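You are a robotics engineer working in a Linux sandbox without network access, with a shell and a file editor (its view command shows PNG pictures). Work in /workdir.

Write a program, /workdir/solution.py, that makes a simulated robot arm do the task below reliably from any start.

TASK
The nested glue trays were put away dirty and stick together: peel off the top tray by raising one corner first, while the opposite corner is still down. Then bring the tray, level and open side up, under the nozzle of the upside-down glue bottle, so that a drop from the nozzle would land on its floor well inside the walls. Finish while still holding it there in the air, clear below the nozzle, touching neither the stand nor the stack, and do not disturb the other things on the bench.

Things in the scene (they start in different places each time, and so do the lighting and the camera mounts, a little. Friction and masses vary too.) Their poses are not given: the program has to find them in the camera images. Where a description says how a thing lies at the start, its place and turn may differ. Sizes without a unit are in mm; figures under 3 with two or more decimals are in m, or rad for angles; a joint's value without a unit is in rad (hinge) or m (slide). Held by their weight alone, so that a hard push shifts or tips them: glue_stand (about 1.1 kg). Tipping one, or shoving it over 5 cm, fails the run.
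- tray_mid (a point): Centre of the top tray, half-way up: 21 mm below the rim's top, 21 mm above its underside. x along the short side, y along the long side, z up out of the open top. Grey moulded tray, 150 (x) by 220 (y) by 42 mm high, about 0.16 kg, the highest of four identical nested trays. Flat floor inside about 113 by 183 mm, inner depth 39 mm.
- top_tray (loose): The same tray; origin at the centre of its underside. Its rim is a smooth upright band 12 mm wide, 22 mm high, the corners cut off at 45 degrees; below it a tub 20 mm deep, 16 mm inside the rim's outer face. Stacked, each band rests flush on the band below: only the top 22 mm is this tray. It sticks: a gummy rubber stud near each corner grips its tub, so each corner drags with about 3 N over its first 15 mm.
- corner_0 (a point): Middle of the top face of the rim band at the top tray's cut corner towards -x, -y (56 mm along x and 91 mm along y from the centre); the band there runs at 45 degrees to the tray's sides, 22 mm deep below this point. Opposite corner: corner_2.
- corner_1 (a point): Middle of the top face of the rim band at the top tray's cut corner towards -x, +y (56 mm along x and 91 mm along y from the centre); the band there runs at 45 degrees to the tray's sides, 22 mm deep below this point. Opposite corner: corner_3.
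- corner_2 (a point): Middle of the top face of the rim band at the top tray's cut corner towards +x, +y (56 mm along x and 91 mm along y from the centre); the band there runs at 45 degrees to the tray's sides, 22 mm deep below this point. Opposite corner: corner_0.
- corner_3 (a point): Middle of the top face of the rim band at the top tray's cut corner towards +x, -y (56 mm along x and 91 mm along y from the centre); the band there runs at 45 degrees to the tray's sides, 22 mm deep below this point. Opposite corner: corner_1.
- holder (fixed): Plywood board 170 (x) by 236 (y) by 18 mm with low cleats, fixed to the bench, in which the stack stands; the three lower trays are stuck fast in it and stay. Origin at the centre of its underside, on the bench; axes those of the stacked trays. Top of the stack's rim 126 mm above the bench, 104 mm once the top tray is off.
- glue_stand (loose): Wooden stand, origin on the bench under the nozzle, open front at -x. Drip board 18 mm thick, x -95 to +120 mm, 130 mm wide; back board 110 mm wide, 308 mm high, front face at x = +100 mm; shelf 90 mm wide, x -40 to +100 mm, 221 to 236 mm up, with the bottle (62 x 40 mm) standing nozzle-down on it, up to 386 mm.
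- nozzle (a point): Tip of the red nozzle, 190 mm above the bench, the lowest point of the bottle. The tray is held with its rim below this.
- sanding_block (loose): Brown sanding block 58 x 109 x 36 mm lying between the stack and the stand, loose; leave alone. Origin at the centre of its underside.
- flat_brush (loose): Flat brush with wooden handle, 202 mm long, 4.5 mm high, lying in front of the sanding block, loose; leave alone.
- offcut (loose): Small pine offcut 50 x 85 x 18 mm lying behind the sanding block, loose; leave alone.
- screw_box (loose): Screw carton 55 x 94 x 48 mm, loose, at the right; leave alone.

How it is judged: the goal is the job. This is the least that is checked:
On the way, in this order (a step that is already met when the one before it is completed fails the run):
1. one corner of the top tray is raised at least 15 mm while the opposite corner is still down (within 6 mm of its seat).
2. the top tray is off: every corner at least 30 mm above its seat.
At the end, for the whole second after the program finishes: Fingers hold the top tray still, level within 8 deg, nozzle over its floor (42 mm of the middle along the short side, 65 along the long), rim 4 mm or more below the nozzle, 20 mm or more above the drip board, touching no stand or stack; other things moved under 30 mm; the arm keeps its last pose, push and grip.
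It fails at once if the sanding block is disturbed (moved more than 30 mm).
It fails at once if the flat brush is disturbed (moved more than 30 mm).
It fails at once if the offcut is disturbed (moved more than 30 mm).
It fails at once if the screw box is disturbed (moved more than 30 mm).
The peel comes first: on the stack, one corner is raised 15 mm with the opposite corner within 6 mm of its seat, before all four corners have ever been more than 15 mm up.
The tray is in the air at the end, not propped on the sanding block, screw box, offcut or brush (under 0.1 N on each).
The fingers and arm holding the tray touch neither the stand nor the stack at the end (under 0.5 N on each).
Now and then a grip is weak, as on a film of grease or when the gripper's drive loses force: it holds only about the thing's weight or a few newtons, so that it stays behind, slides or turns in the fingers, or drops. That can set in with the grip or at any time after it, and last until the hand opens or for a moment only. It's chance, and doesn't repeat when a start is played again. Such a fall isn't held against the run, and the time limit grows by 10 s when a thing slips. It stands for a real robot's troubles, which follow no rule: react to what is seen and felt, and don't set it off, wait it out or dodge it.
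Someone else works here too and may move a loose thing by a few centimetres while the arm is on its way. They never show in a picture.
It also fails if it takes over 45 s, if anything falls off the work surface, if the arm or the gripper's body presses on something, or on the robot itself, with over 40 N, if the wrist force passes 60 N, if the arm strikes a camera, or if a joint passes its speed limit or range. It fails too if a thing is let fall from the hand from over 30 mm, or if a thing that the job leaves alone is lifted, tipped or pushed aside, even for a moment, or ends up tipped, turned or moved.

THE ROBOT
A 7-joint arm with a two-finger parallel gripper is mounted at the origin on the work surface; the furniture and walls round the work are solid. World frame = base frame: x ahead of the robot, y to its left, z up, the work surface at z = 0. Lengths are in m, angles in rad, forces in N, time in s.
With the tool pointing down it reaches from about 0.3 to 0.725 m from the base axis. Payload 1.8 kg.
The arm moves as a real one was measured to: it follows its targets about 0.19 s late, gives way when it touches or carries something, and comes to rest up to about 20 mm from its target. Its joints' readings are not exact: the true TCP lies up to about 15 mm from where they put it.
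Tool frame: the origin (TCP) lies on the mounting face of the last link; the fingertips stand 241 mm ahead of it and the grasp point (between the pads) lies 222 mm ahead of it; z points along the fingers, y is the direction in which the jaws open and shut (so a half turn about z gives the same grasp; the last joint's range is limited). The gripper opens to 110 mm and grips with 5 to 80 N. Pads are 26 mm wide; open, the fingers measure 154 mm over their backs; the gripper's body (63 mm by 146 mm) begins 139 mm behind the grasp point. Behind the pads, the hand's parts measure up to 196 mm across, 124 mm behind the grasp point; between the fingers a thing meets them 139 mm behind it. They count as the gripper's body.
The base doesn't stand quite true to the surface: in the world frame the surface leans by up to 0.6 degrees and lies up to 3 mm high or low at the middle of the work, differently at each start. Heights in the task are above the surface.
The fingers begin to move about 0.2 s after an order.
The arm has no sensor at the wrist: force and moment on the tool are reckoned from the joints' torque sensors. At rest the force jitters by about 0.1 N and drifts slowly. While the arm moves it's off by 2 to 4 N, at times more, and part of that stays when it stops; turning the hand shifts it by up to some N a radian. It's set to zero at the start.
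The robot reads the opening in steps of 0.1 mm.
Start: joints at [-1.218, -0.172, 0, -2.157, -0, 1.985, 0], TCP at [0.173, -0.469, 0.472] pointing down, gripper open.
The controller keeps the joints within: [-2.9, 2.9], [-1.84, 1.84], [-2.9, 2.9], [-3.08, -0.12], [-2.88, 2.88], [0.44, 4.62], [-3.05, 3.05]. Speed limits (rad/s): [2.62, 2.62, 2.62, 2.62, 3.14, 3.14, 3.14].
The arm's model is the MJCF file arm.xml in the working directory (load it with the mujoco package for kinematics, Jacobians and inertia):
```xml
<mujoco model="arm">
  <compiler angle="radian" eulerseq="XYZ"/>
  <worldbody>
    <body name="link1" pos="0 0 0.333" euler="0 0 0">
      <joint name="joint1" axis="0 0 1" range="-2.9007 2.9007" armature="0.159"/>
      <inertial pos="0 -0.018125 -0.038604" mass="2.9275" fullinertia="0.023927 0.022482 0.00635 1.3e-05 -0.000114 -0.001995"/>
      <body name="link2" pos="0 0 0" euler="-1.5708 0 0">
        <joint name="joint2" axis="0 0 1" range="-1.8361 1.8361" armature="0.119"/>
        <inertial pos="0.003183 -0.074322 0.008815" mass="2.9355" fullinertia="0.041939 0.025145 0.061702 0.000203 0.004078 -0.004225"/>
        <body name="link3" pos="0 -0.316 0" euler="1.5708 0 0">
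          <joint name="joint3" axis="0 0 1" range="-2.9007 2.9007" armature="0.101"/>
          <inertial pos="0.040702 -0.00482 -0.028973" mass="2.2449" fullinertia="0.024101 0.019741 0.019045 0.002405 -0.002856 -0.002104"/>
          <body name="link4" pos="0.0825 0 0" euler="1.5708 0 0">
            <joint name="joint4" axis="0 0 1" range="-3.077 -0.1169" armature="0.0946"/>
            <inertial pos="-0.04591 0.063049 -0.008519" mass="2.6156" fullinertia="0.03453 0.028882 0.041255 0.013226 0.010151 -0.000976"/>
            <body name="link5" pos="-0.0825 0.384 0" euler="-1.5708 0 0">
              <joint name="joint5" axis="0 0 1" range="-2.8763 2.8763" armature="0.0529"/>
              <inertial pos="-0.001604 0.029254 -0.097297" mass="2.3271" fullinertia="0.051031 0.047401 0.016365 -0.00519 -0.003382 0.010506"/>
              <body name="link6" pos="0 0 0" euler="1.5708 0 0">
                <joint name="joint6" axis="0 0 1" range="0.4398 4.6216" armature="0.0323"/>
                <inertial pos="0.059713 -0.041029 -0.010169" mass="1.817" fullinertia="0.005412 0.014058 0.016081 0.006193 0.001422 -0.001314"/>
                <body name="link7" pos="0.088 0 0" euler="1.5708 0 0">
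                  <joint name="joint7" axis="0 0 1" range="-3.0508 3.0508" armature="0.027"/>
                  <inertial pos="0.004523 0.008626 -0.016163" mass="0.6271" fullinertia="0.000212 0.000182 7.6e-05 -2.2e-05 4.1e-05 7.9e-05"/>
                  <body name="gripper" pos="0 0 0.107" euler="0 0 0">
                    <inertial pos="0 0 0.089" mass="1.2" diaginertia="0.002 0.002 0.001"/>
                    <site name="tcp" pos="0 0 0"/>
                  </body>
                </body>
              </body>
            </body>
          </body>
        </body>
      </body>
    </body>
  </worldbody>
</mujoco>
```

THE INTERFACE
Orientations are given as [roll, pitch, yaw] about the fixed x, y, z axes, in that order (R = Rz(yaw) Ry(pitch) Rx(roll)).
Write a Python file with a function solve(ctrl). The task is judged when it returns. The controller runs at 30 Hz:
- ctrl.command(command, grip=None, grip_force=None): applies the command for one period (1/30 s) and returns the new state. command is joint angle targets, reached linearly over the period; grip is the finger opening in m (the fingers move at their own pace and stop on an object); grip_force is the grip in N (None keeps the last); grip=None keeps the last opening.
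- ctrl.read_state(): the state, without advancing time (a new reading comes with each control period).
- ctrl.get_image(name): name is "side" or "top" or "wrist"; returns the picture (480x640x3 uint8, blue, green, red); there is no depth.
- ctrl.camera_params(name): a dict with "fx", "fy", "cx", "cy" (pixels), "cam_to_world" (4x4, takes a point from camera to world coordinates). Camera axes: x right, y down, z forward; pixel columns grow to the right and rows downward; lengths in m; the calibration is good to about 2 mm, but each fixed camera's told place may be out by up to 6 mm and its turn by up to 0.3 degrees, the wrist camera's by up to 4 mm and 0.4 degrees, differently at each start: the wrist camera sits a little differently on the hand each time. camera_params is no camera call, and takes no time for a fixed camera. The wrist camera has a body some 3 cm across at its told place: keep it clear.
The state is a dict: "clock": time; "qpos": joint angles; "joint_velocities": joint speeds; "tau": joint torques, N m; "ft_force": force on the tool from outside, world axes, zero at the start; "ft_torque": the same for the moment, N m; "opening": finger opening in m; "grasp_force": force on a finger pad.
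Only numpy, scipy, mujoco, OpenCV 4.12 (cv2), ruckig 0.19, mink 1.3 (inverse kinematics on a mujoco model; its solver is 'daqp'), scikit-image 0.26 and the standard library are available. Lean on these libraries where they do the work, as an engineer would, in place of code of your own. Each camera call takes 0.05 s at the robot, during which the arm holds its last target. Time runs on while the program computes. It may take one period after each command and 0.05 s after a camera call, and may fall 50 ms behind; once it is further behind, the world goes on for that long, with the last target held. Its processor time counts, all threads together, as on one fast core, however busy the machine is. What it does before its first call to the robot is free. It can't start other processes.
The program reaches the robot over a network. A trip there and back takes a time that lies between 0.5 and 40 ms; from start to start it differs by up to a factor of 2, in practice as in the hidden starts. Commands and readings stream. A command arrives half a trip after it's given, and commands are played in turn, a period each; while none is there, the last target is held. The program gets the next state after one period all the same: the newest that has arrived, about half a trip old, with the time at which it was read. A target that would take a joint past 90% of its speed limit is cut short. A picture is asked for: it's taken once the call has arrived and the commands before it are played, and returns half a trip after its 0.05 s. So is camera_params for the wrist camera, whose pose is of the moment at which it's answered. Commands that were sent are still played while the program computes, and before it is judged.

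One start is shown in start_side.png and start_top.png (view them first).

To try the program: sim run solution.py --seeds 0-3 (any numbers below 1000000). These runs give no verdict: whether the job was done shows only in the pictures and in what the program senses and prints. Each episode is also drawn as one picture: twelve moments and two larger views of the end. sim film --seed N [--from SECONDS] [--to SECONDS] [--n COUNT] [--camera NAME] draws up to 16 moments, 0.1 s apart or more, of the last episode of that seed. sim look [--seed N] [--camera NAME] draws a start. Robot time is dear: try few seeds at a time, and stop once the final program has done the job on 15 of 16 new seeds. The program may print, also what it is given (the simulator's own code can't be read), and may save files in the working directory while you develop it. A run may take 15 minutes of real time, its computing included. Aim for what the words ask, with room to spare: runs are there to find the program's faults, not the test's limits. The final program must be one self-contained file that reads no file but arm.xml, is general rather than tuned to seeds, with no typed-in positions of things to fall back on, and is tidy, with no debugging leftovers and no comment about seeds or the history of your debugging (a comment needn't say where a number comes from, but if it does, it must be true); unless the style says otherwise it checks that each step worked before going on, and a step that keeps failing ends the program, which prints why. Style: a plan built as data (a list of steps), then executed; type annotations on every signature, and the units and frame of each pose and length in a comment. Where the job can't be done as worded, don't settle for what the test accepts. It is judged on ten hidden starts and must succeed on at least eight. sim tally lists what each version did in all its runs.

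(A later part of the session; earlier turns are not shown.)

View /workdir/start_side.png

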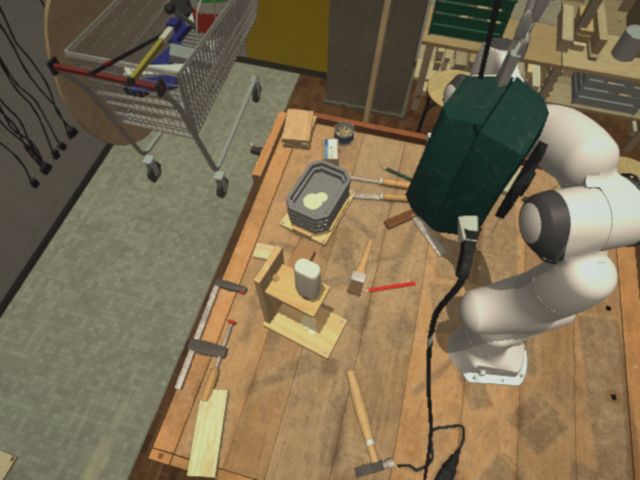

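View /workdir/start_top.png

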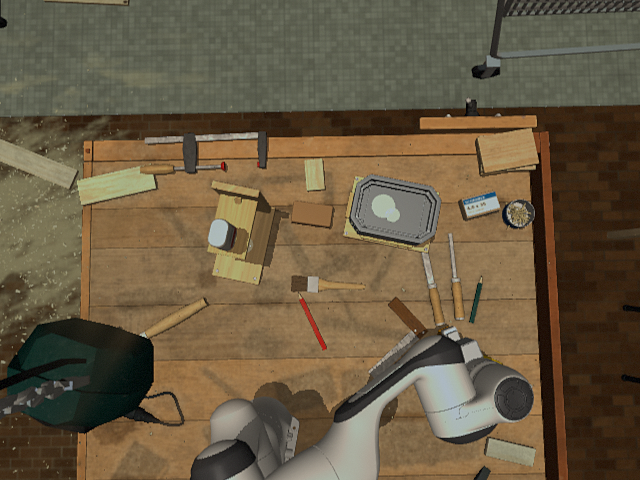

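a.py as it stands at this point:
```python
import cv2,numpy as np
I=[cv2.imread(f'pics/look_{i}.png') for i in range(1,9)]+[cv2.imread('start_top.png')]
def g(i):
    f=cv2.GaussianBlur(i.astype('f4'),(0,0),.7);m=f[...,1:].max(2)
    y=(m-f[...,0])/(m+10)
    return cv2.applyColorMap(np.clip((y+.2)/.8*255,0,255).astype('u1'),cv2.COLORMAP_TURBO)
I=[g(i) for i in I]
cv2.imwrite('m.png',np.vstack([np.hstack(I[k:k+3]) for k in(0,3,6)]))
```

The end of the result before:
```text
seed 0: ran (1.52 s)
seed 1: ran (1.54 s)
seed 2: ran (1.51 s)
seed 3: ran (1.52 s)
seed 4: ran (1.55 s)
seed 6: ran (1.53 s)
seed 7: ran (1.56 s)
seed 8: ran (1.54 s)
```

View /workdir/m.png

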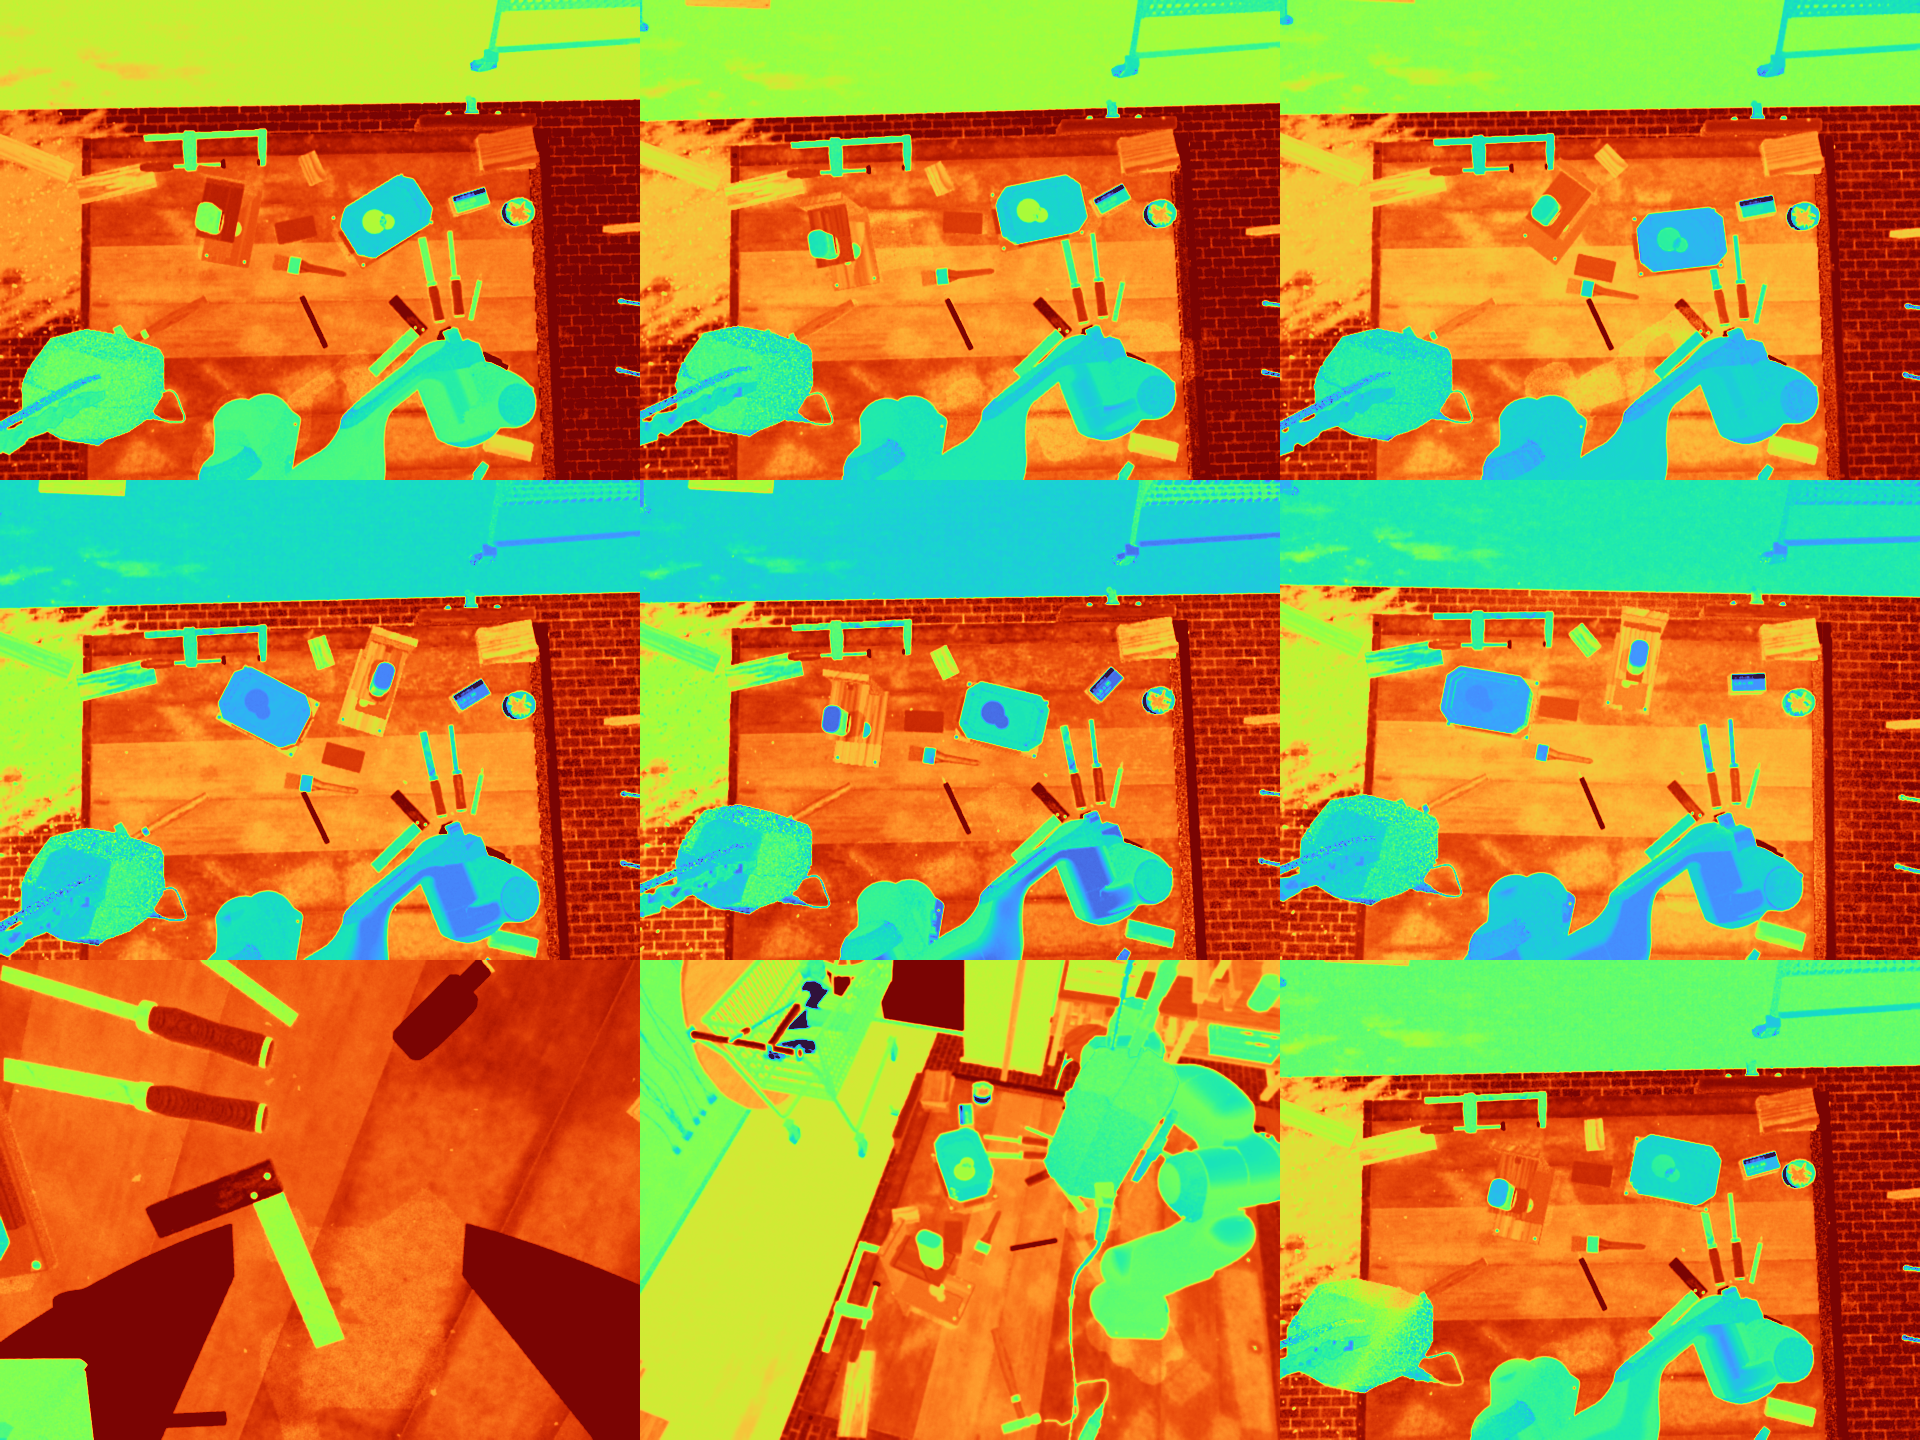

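```bash
cd /workdir; cat > p1.py <<'E'
"""Peel the top glue tray off its stack and hold it under the nozzle of the glue bottle.

Lengths are in m, angles in rad, forces in N and times in s, unless marked px. A pose is a 4x4
matrix that takes points from a thing's own frame to the world, unless another frame is named.
  world: the robot's base frame, z up.
  hand:  origin midway between the fingertips, z along the fingers, y along the jaws' travel.
  tray:  origin in the middle of the rim's top plane, x along the short side, z out of the top.
  stand: origin on the bench under the nozzle, open front at -x, z up.
"""
from collections import deque
from collections.abc import Callable, Sequence
from typing import Any, NamedTuple

import cv2
import mink
import mujoco
import numpy as np
import ruckig
from scipy import ndimage
from scipy.optimize import least_squares
from scipy.spatial.transform import Rotation

Array = np.ndarray
cv2.setNumThreads(1)

# Tray, m, tray frame.
TRAY_HALF = (0.075, 0.110)
CORNER = (0.056, 0.091)
BAND_WIDTH, BAND_HEIGHT, TRAY_HEIGHT, TUB_INSET = 0.012, 0.022, 0.042, 0.016
STACK_TOP = 0.126  # m above the bench

# Stand, m, stand frame: boxes given by their lowest and highest corner.
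DRIP_BOARD = ((-0.095, -0.065, 0.0), (0.120, 0.065, 0.018))
BACK_BOARD = ((0.100, -0.055, 0.018), (0.118, 0.055, 0.308))
SHELF = ((-0.040, -0.045, 0.221), (0.100, 0.045, 0.236))
BOTTLE = ((-0.031, -0.020, 0.236), (0.031, 0.020, 0.386))
NOZZLE = ((-0.012, -0.012, 0.190), (0.012, 0.012, 0.221))
STAND_BOXES = np.array([DRIP_BOARD, BACK_BOARD, SHELF, BOTTLE, NOZZLE])

FINGER_LENGTH = 0.241  # m, from the TCP to the fingertips
FINGER_WARMTH = 0.72  # see View.warmth
SEARCH_X, SEARCH_Y = (0.22, 0.82), (-0.60, 0.55)  # m, world: the bench ahead of the robot
SEARCH_STEP = 0.004  # m


class StepFailed(Exception):
    """A step did not achieve what it is for; the message says why."""


# ---------------------------------------------------------------------------------- geometry

def pose(position: Sequence[float] = (0, 0, 0), rotvec: Sequence[float] = (0, 0, 0)) -> Array:
    """Pose from a position (m) and a rotation vector (rad), both in the parent frame."""
    result = np.eye(4)
    result[:3, :3] = cv2.Rodrigues(np.asarray(rotvec, float))[0]
    result[:3, 3] = position
    return result


def upright(position: Sequence[float], yaw: float) -> Array:
    """Level pose at a position (m), turned by yaw (rad) about the parent frame's z."""
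    return pose(position, (0, 0, yaw))


def yaw_of(frame: Array) -> float:
    """Heading (rad) of a pose's x axis in its parent frame."""
    return float(np.arctan2(frame[1, 0], frame[0, 0]))


def tilt_of(frame: Array) -> float:
    """Angle (rad) between a pose's z axis and that of its parent frame."""
    return float(np.arccos(np.clip(frame[2, 2], -1, 1)))


def apply(frame: Array, points: Array) -> Array:
    """Points (m) taken from a pose's own frame to its parent frame."""
    return np.asarray(points) @ frame[:3, :3].T + frame[:3, 3]


def difference(start: Array, end: Array) -> tuple[Array, Array]:
    """Shift (m) and rotation vector (rad) from one pose to another, in their parent frame."""
    turn = Rotation.from_matrix(end[:3, :3] @ start[:3, :3].T).as_rotvec()
    return end[:3, 3] - start[:3, 3], turn


def nudged(frame: Array, step: Array) -> Array:
    """Pose shifted by step[:3] (m) and turned about its origin by step[3:] (rad), parent axes."""
    result = pose(frame[:3, 3] + step[:3], step[3:])
    result[:3, :3] = result[:3, :3] @ frame[:3, :3]
    return result


def octagon(inset: float, z: float) -> Array:
    """Vertices (m, tray frame) of the rim's outer face moved inwards by inset, at height z."""
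    x, y = TRAY_HALF[0] - inset, TRAY_HALF[1] - inset
    cut = sum(CORNER) + (BAND_WIDTH / 2 - inset) * np.sqrt(2)
    half = np.array([(x, x - cut), (x, cut - x), (cut - y, y), (y - cut, y)])
    return np.c_[np.vstack([half, -half]), np.full(8, z)]


def sample_edges(starts: Array, ends: Array, spacing: float) -> tuple[Array, Array]:
    """Points about `spacing` (m) apart along line segments, and the unit direction at each."""
    points, directions = [], []
    for start, end in zip(starts, ends):
        length = np.linalg.norm(end - start)
        count = max(1, round(length / spacing))
        points.append(start + np.outer((np.arange(count) + 0.5) / count, end - start))
        directions.append(np.tile((end - start) / length, (count, 1)))
    return np.vstack(points), np.vstack(directions)


# Vertices (m, tray frame) whose hull is the outline of one tray, and of the full stack.
TRAY_HULL = np.vstack([octagon(0, 0), octagon(0, -BAND_HEIGHT), octagon(TUB_INSET, -TRAY_HEIGHT)])
STACK_HULL = np.vstack([octagon(0, 0), octagon(0, -4 * BAND_HEIGHT)])


# ------------------------------------------------------------------------------------ vision

class View:
    """One picture and the camera that took it."""

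    def __init__(self, image: Array, params: dict[str, Any], camera: Array) -> None:
        self.camera = camera  # pose of the camera
        self.to_camera = np.linalg.inv(camera)
        self.focal = np.array([params["fx"], params["fy"]])  # px
        self.centre = np.array([params["cx"], params["cy"]])  # px
        self.colour = cv2.GaussianBlur(image.astype(np.float32), (0, 0), 0.7)
        blue, green, red = cv2.split(self.colour)
        bright = np.maximum(green, red)
        # Lack of blue, in light or shadow: near 0 on grey things, 0.5 on wood, 0.9 on the fingers.
        self.warmth = (bright - blue) / (bright + 5)

    def project(self, points: Array) -> Array:
        """Pixels (column, row) of world points (m)."""
        local = apply(self.to_camera, points)
        return local[..., :2] / np.maximum(local[..., 2:], 0.01) * self.focal + self.centre

    def normals(self, points: Array, directions: Array) -> Array:
        """Unit normals in the picture of edges through world points (m) along world directions."""
        along = self.project(points + 0.001 * directions) - self.project(points)
        along /= np.linalg.norm(along, axis=1, keepdims=True) + 1e-9
        return np.c_[along[:, 1], -along[:, 0]]


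def lookup(image: Array, pixels: Array, outside: float = np.nan) -> Array:
    """Interpolated values of a float picture on a 2-D grid of pixels (column, row)."""
    return cv2.remap(image, pixels.astype(np.float32), None, cv2.INTER_LINEAR,
                     borderValue=(outside,) * 4)


class Matches(NamedTuple):
    """Points of a model paired with edges in one picture."""
    points: Array  # m, the model's frame
    pixels: Array  # px, where the edge was found
    normals: Array  # unit normals of the edges in the picture
    sought: int  # how many of the model's points should have been visible


class Fit(NamedTuple):
    """A model's pose and how well the pictures bear it out."""
    pose: Array
    support: int  # model points that lie on an edge
    share: float  # the same, as a share of the points that should have been visible


def scan_lines(view: View, frame: Array, points: Array, directions: Array,
               reach: int) -> tuple[Array, Array]:
    """Rows of pixels `reach` px to either side of a posed model's edges, and their normals."""
    world = apply(frame, points)
    normals = view.normals(world, directions @ frame[:3, :3].T)
    offsets = np.arange(-reach - 2, reach + 3)
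    return view.project(world)[:, None] + offsets[:, None] * normals[:, None], normals


def strongest(response: Array, lines: Array, normals: Array) -> tuple[Array, Array, Array]:
    """Pixel, height and index of the peak on each scan line, favouring the line's middle."""
    rows, width = np.arange(len(response)), response.shape[1]
    weight = 1 - 0.5 * np.abs(np.linspace(-1, 1, width))
    index = 2 + np.argmax((response * weight)[:, 2:-2], axis=1)
    before, peak, after = (response[rows, index + k] for k in (-1, 0, 1))
    fraction = np.clip(0.5 * (after - before) / np.maximum(2 * peak - before - after, 1e-6), -1, 1)
    return lines[rows, index] + fraction[:, None] * normals, peak, index


def match_outline(hull: Array, view: View, frame: Array, reach: int) -> Matches:
    """Pair the outline of a grey convex thing (vertices in m, own frame) with grey-wood edges."""
    order = cv2.convexHull(view.project(apply(frame, hull)).astype(np.float32),
                           returnPoints=False).ravel()
    points, directions = sample_edges(hull[order], hull[np.roll(order, -1)], 0.005)
    lines, normals = scan_lines(view, frame, points, directions, reach)
    warmth = lookup(view.warmth, lines)
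    hidden = ndimage.maximum_filter1d(~(warmth < FINGER_WARMTH), 7, axis=1)
    response = np.where(hidden, 0, np.gradient(warmth, axis=1))
    pixels, peak, _ = strongest(response, lines, normals)
    visible = ~hidden[:, reach + 2]
    found = visible & (peak > 0.035)
    return Matches(points[found], pixels[found], normals[found], int(visible.sum()))


def stand_edges() -> tuple[Array, Array]:
    """Points (m, stand frame) and directions along the boards' edges and the bottle's top."""
    starts, ends = [], []
    for (x0, y0, z0), (x1, y1, z1) in (DRIP_BOARD, BACK_BOARD, SHELF):
        top = [(x0, y0, z1), (x1, y0, z1), (x1, y1, z1), (x0, y1, z1)]
        starts += top
        ends += top[1:] + top[:1]
        if z1 - z0 > 0.1:
            starts += top
            ends += [(x, y, z0) for x, y, _ in top]
    angle = np.linspace(0, 2 * np.pi, 24, endpoint=False)
    circle = np.c_[np.cos(angle), np.sin(angle)]
    rounded = circle / np.linalg.norm(circle, 3.5, axis=1, keepdims=True)
    ring = list(np.c_[rounded * BOTTLE[1][:2], np.full(len(angle), BOTTLE[1][2])])
    return sample_edges(np.array(starts + ring), np.array(ends + ring[1:] + ring[:1]), 0.010)


STAND_EDGES = stand_edges()


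def visible_stand_edges(view: View, stand: Array) -> tuple[Array, Array]:
    """Those of the stand's edge points that the stand does not hide from the camera itself."""
    points, directions = STAND_EDGES
    rays = apply(np.linalg.inv(stand), view.camera[:3, 3]) - points + 1e-9
    shrunk = STAND_BOXES + np.array([[0.0005], [-0.0005]])
    crossing = (shrunk[:, :, None] - points) / rays
    enter, leave = crossing.min(1).max(2), crossing.max(1).min(2)
    visible = ~((enter < leave) & (leave > 0)).any(0)
    return points[visible], directions[visible]


def match_stand(view: View, stand: Array, reach: int) -> Matches:
    """Pair the stand's visible edges with changes of colour."""
    points, directions = visible_stand_edges(view, stand)
    lines, normals = scan_lines(view, stand, points, directions, reach)
    change = np.gradient(np.log(lookup(view.colour, lines) + 30), axis=1)
    pixels, peak, _ = strongest(np.nan_to_num(np.linalg.norm(change, axis=2)), lines, normals)
    found = peak > 0.04
    return Matches(points[found], pixels[found], normals[found], len(points))


def fit_model(match: Callable[[View, Array, int], Matches], views: Sequence[View], guess: Array,
              freedom: Sequence[float], reaches: Sequence[int]) -> Fit:
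    """Refine a pose by matching edges within ever shorter reaches (px).

    freedom: how far the guess may be out along (m) and about (rad) the world's axes.
    """
    def errors(frame: Array) -> Array:
        return np.concatenate([np.sum((view.project(apply(frame, m.points)) - m.pixels) * m.normals, 1)
                               for view, m in zip(views, matches)])

    def residuals(x: Array) -> Array:
        return np.r_[weights * errors(nudged(guess, x * freedom)), x]

    step, frame = np.zeros(6), guess
    for reach in reaches:
        matches = [match(view, frame, reach) for view in views]
        for scale in (reach / 2, reach / 5):
            weights = 1 / np.sqrt(1 + (errors(frame) / scale) ** 2)
            step = least_squares(residuals, step, method="lm", xtol=1e-3, ftol=1e-3).x
            frame = nudged(guess, step * freedom)
    support = int(np.sum(np.abs(errors(frame)) < 1.5))
    return Fit(frame, support, support / max(1, sum(m.sought for m in matches)))


def bench_grid(height: float) -> Array:
    """World points (m) covering the bench at one height; rows run along x, columns along y."""
    x, y = np.meshgrid(np.arange(*SEARCH_X, SEARCH_STEP), np.arange(*SEARCH_Y, SEARCH_STEP),
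                       indexing="ij")
    return np.dstack([x, y, np.full_like(x, height)])


def tray_candidates(view: View, height: float, count: int) -> list[Array]:
    """Rough level poses, best first, of grey tray shapes with their rim at a height (m, world)."""
    grid = bench_grid(height)
    warmth = lookup(view.warmth, view.project(grid), 0.0)
    yaws = np.radians(np.arange(-90, 90, 7.5))
    scores = []
    for yaw in yaws:
        masks = np.zeros((3, 73, 73), np.float32)
        for mask, inset in zip(masks, (-0.016, 0.0, 0.024)):
            outline = apply(upright((0, 0, 0), yaw), octagon(inset, 0))[:, 1::-1]
            cv2.fillConvexPoly(mask, np.round(outline / SEARCH_STEP + 36).astype(np.int32), 1.0)
        around, rim = masks[0] - masks[1], masks[1] - masks[2]
        scores.append(cv2.filter2D(warmth, -1, around / around.sum() - rim / rim.sum()))
    best_yaw = np.argmax(scores, axis=0)
    return [upright(grid[cell], yaws[best_yaw[cell]]) for cell in peaks(np.max(scores, 0), count)]


def peaks(score: Array, count: int) -> list[tuple[int, int]]:
    """Cells of the highest local maxima of a map, best first."""
    cells = np.argwhere(score == ndimage.maximum_filter(score, 15))
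    return sorted(map(tuple, cells), key=score.__getitem__, reverse=True)[:count]


def bottle_candidates(views: Sequence[View], count: int) -> list[Array]:
    """World points (m) where every view sees a small pale patch at the height of the bottle."""
    grid = bench_grid(BOTTLE[1][2])
    radius = np.hypot(*np.mgrid[-14:15, -14:15]) * SEARCH_STEP
    disc, ring = radius < 0.018, (radius > 0.038) & (radius < 0.056)
    kernel = (ring / ring.sum() - disc / disc.sum()).astype(np.float32)
    score = np.min([cv2.filter2D(lookup(view.warmth, view.project(grid), 0.0), -1, kernel)
                    for view in views], axis=0)
    return [grid[cell] for cell in peaks(score, count)]


def edge_maps(view: View) -> Array:
    """How sharply the colour changes along each of eight directions, capped, at each pixel."""
    colour = np.log(view.colour + 30)
    dx, dy = (cv2.Sobel(colour, -1, *order, scale=1 / 8) for order in ((1, 0), (0, 1)))
    xx, xy, yy = (cv2.transform(a * b, np.ones((1, 3))) for a, b in ((dx, dx), (dx, dy), (dy, dy)))
    total = xx + yy + 0.06 ** 2
    cos, sin = (cv2.GaussianBlur(part / total, (0, 0), 0.8) for part in (xx - yy, 2 * xy))
    return np.array([cv2.addWeighted(cos, np.cos(a), sin, np.sin(a), 0)
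                     for a in np.arange(8) * np.pi / 4])


def search_stand(views: Sequence[View], guesses: Sequence[Array], span: float) -> Fit:
    """The stand's pose, looked for within `span` (m) along world x and y of each guessed pose."""
    steps = np.arange(-span, span + 1e-6, SEARCH_STEP)
    shifts = np.array([(x, y, 0) for x in steps for y in steps])
    scores = np.zeros((len(guesses), len(shifts)))
    for view in views:
        maps = edge_maps(view)
        for score, guess in zip(scores, guesses):
            points, directions = visible_stand_edges(view, guess)
            world = apply(guess, points)
            normals = view.normals(world, directions @ guess[:3, :3].T)
            bins = np.round(np.arctan2(normals[:, 1], normals[:, 0]) * 8 / np.pi).astype(int) % 8
            pixels = np.rint(view.project(world + shifts[:, None])).astype(int)
            score += maps[bins, pixels[..., 1].clip(0, maps.shape[1] - 1),
                          pixels[..., 0].clip(0, maps.shape[2] - 1)].mean(1)
    which, where = np.unravel_index(np.argmax(scores), scores.shape)
    return fit_model(match_stand, views, pose(shifts[where]) @ guesses[which],
                     (0.02, 0.02, 0.0003, 0.0005, 0.0005, 0.2), (4, 3, 3))


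def find_stand(views: Sequence[View]) -> Fit:
    """The stand's pose, looked for under anything on the bench that resembles the bottle."""
    guesses = [upright((x, y, 0), yaw) for x, y, _ in bottle_candidates(views, 2)
               for yaw in np.radians(np.arange(-100, 101, 4))]
    return search_stand(views, guesses, 0.012)
E
cat > t1.py <<'E'
from p1 import *
import pickle,glob,time
from functools import partial
np.set_printoptions(precision=4,suppress=True)
out=[]
for f in sorted(glob.glob('data/s*.pkl')):
    d=pickle.load(open(f,'rb'));t0=time.process_time()
    V=[View(d[n][0],d[n][1],d[n][1]['cam_to_world']) for n in('top','side')]
    c=tray_candidates(V[0],STACK_TOP,2);t1=time.process_time()
    F=[fit_model(partial(match_outline,STACK_HULL),V,g,(.02,.02,.001,.001,.001,.2),(6,4,3)) for g in c];t2=time.process_time()
    S=find_stand(V);t3=time.process_time()
    print(f,F[0].pose[:3,3],round(np.degrees(yaw_of(F[0].pose))),[round(x.share,2) for x in F],S.pose[:3,3],round(np.degrees(yaw_of(S.pose))),round(S.share,2),np.diff([t0,t1,t2,t3]))
    for v in V:
        s=fit_model(match_stand,[v],S.pose,(0.02, 0.02, 0.0001, 0.0005, 0.0005, 0.2), (4, 3, 3));print('    ',s.pose[:3,3]-S.pose[:3,3],round(s.share,2))
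    row=[]
    for v,n in zip(V,('top','side')):
        im=cv2.resize(d[n][0],None,fx=3,fy=3,interpolation=cv2.INTER_CUBIC)
        for p in v.project(np.vstack([apply(S.pose,visible_stand_edges(v,S.pose)[0]),apply(F[0].pose,octagon(0,0))])): cv2.circle(im,tuple(np.round(p*3+1).astype(int)),1,(255,0,0),-1)
        u,w=(v.project(apply(S.pose,[0,0,.2]))*3).astype(int)
        row.append(im[w-220:w+220,u-220:u+220])
    out.append(np.hstack(row))
cv2.imwrite('m.png',np.vstack([np.hstack(out[i:i+2]) for i in range(0,8,2)]))
W=[cv2.resize(pickle.load(open(f,'rb'))['wrist'][0][230:350,190:510],None,fx=3,fy=3) for f in sorted(glob.glob('data/s*.pkl'))]
cv2.imwrite('w.png',np.vstack([np.hstack(W[i:i+2]) for i in range(0,8,2)]))
E
OMP_NUM_THREADS=1 python t1.py
```

View /workdir/m.png

View /workdir/w.png

```text
data/s0.pkl [0.4895 0.082  0.1246] 0 [0.66, 0.15] [ 0.5842 -0.2611 -0.0001] 26 0.66 [0.088  0.0374 0.2572]
     [ 0.0026  0.0004 -0.    ] 0.77
     [-0.0053  0.0074 -0.    ] 0.79
data/s1.pkl [ 0.5301 -0.3209  0.1282] 30 [0.71, 0.21] [0.5125 0.0911 0.0002] -11 0.47 [0.0786 0.0358 0.2418]
     [-0.0005  0.0028 -0.    ] 0.78
     [ 0.0023 -0.0059  0.    ] 0.73
data/s2.pkl [ 0.5655 -0.3576  0.1233] 10 [0.89, 0.2] [ 0.4695  0.1636 -0.0003] 9 0.66 [0.0783 0.0364 0.2228]
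     [-0.0004 -0.0024 -0.    ] 0.73
     [-0.0005  0.0025 -0.    ] 0.79
data/s3.pkl [ 0.4826 -0.357   0.1237] 6 [0.99, 0.14] [ 0.5361 -0.0253 -0.0003] -38 0.75 [0.0669 0.0292 0.2093]
     [-0.0013 -0.002  -0.    ] 0.78
     [-0.0001  0.0019 -0.    ] 0.89
data/s4.pkl [ 0.5486 -0.0117  0.1269] -29 [0.83, 0.2] [ 0.5794 -0.291  -0.0001] -20 0.75 [0.0692 0.0387 0.2972]
     [-0.0033  0.0003 -0.    ] 0.91
     [ 0.0029  0.0006 -0.    ] 0.72
data/s6.pkl [0.532  0.1474 0.1243] -8 [0.94, 0.16] [ 0.6126 -0.2373 -0.0003] -10 0.77 [0.0885 0.0441 0.2004]
     [-0.0004 -0.002  -0.    ] 0.88
     [ 0.0002  0.0031 -0.    ] 0.78
data/s7.pkl [ 0.5543 -0.3306  0.1248] -19 [0.93, 0.14] [ 0.5143  0.1752 -0.0002] 38 0.78 [0.0899 0.0475 0.2118]
     [ 0.0008 -0.0002 -0.    ] 0.88
     [-0.0009  0.0004 -0.    ] 0.8
data/s8.pkl [0.519  0.1473 0.1293] 19 [0.81, 0.11] [ 0.4826 -0.2673  0.0002] 9 0.72 [0.0733 0.0302 0.2373]
     [ 0.0012  0.0022 -0.    ] 0.83
     [ 0.0004 -0.0055 -0.    ] 0.86
```

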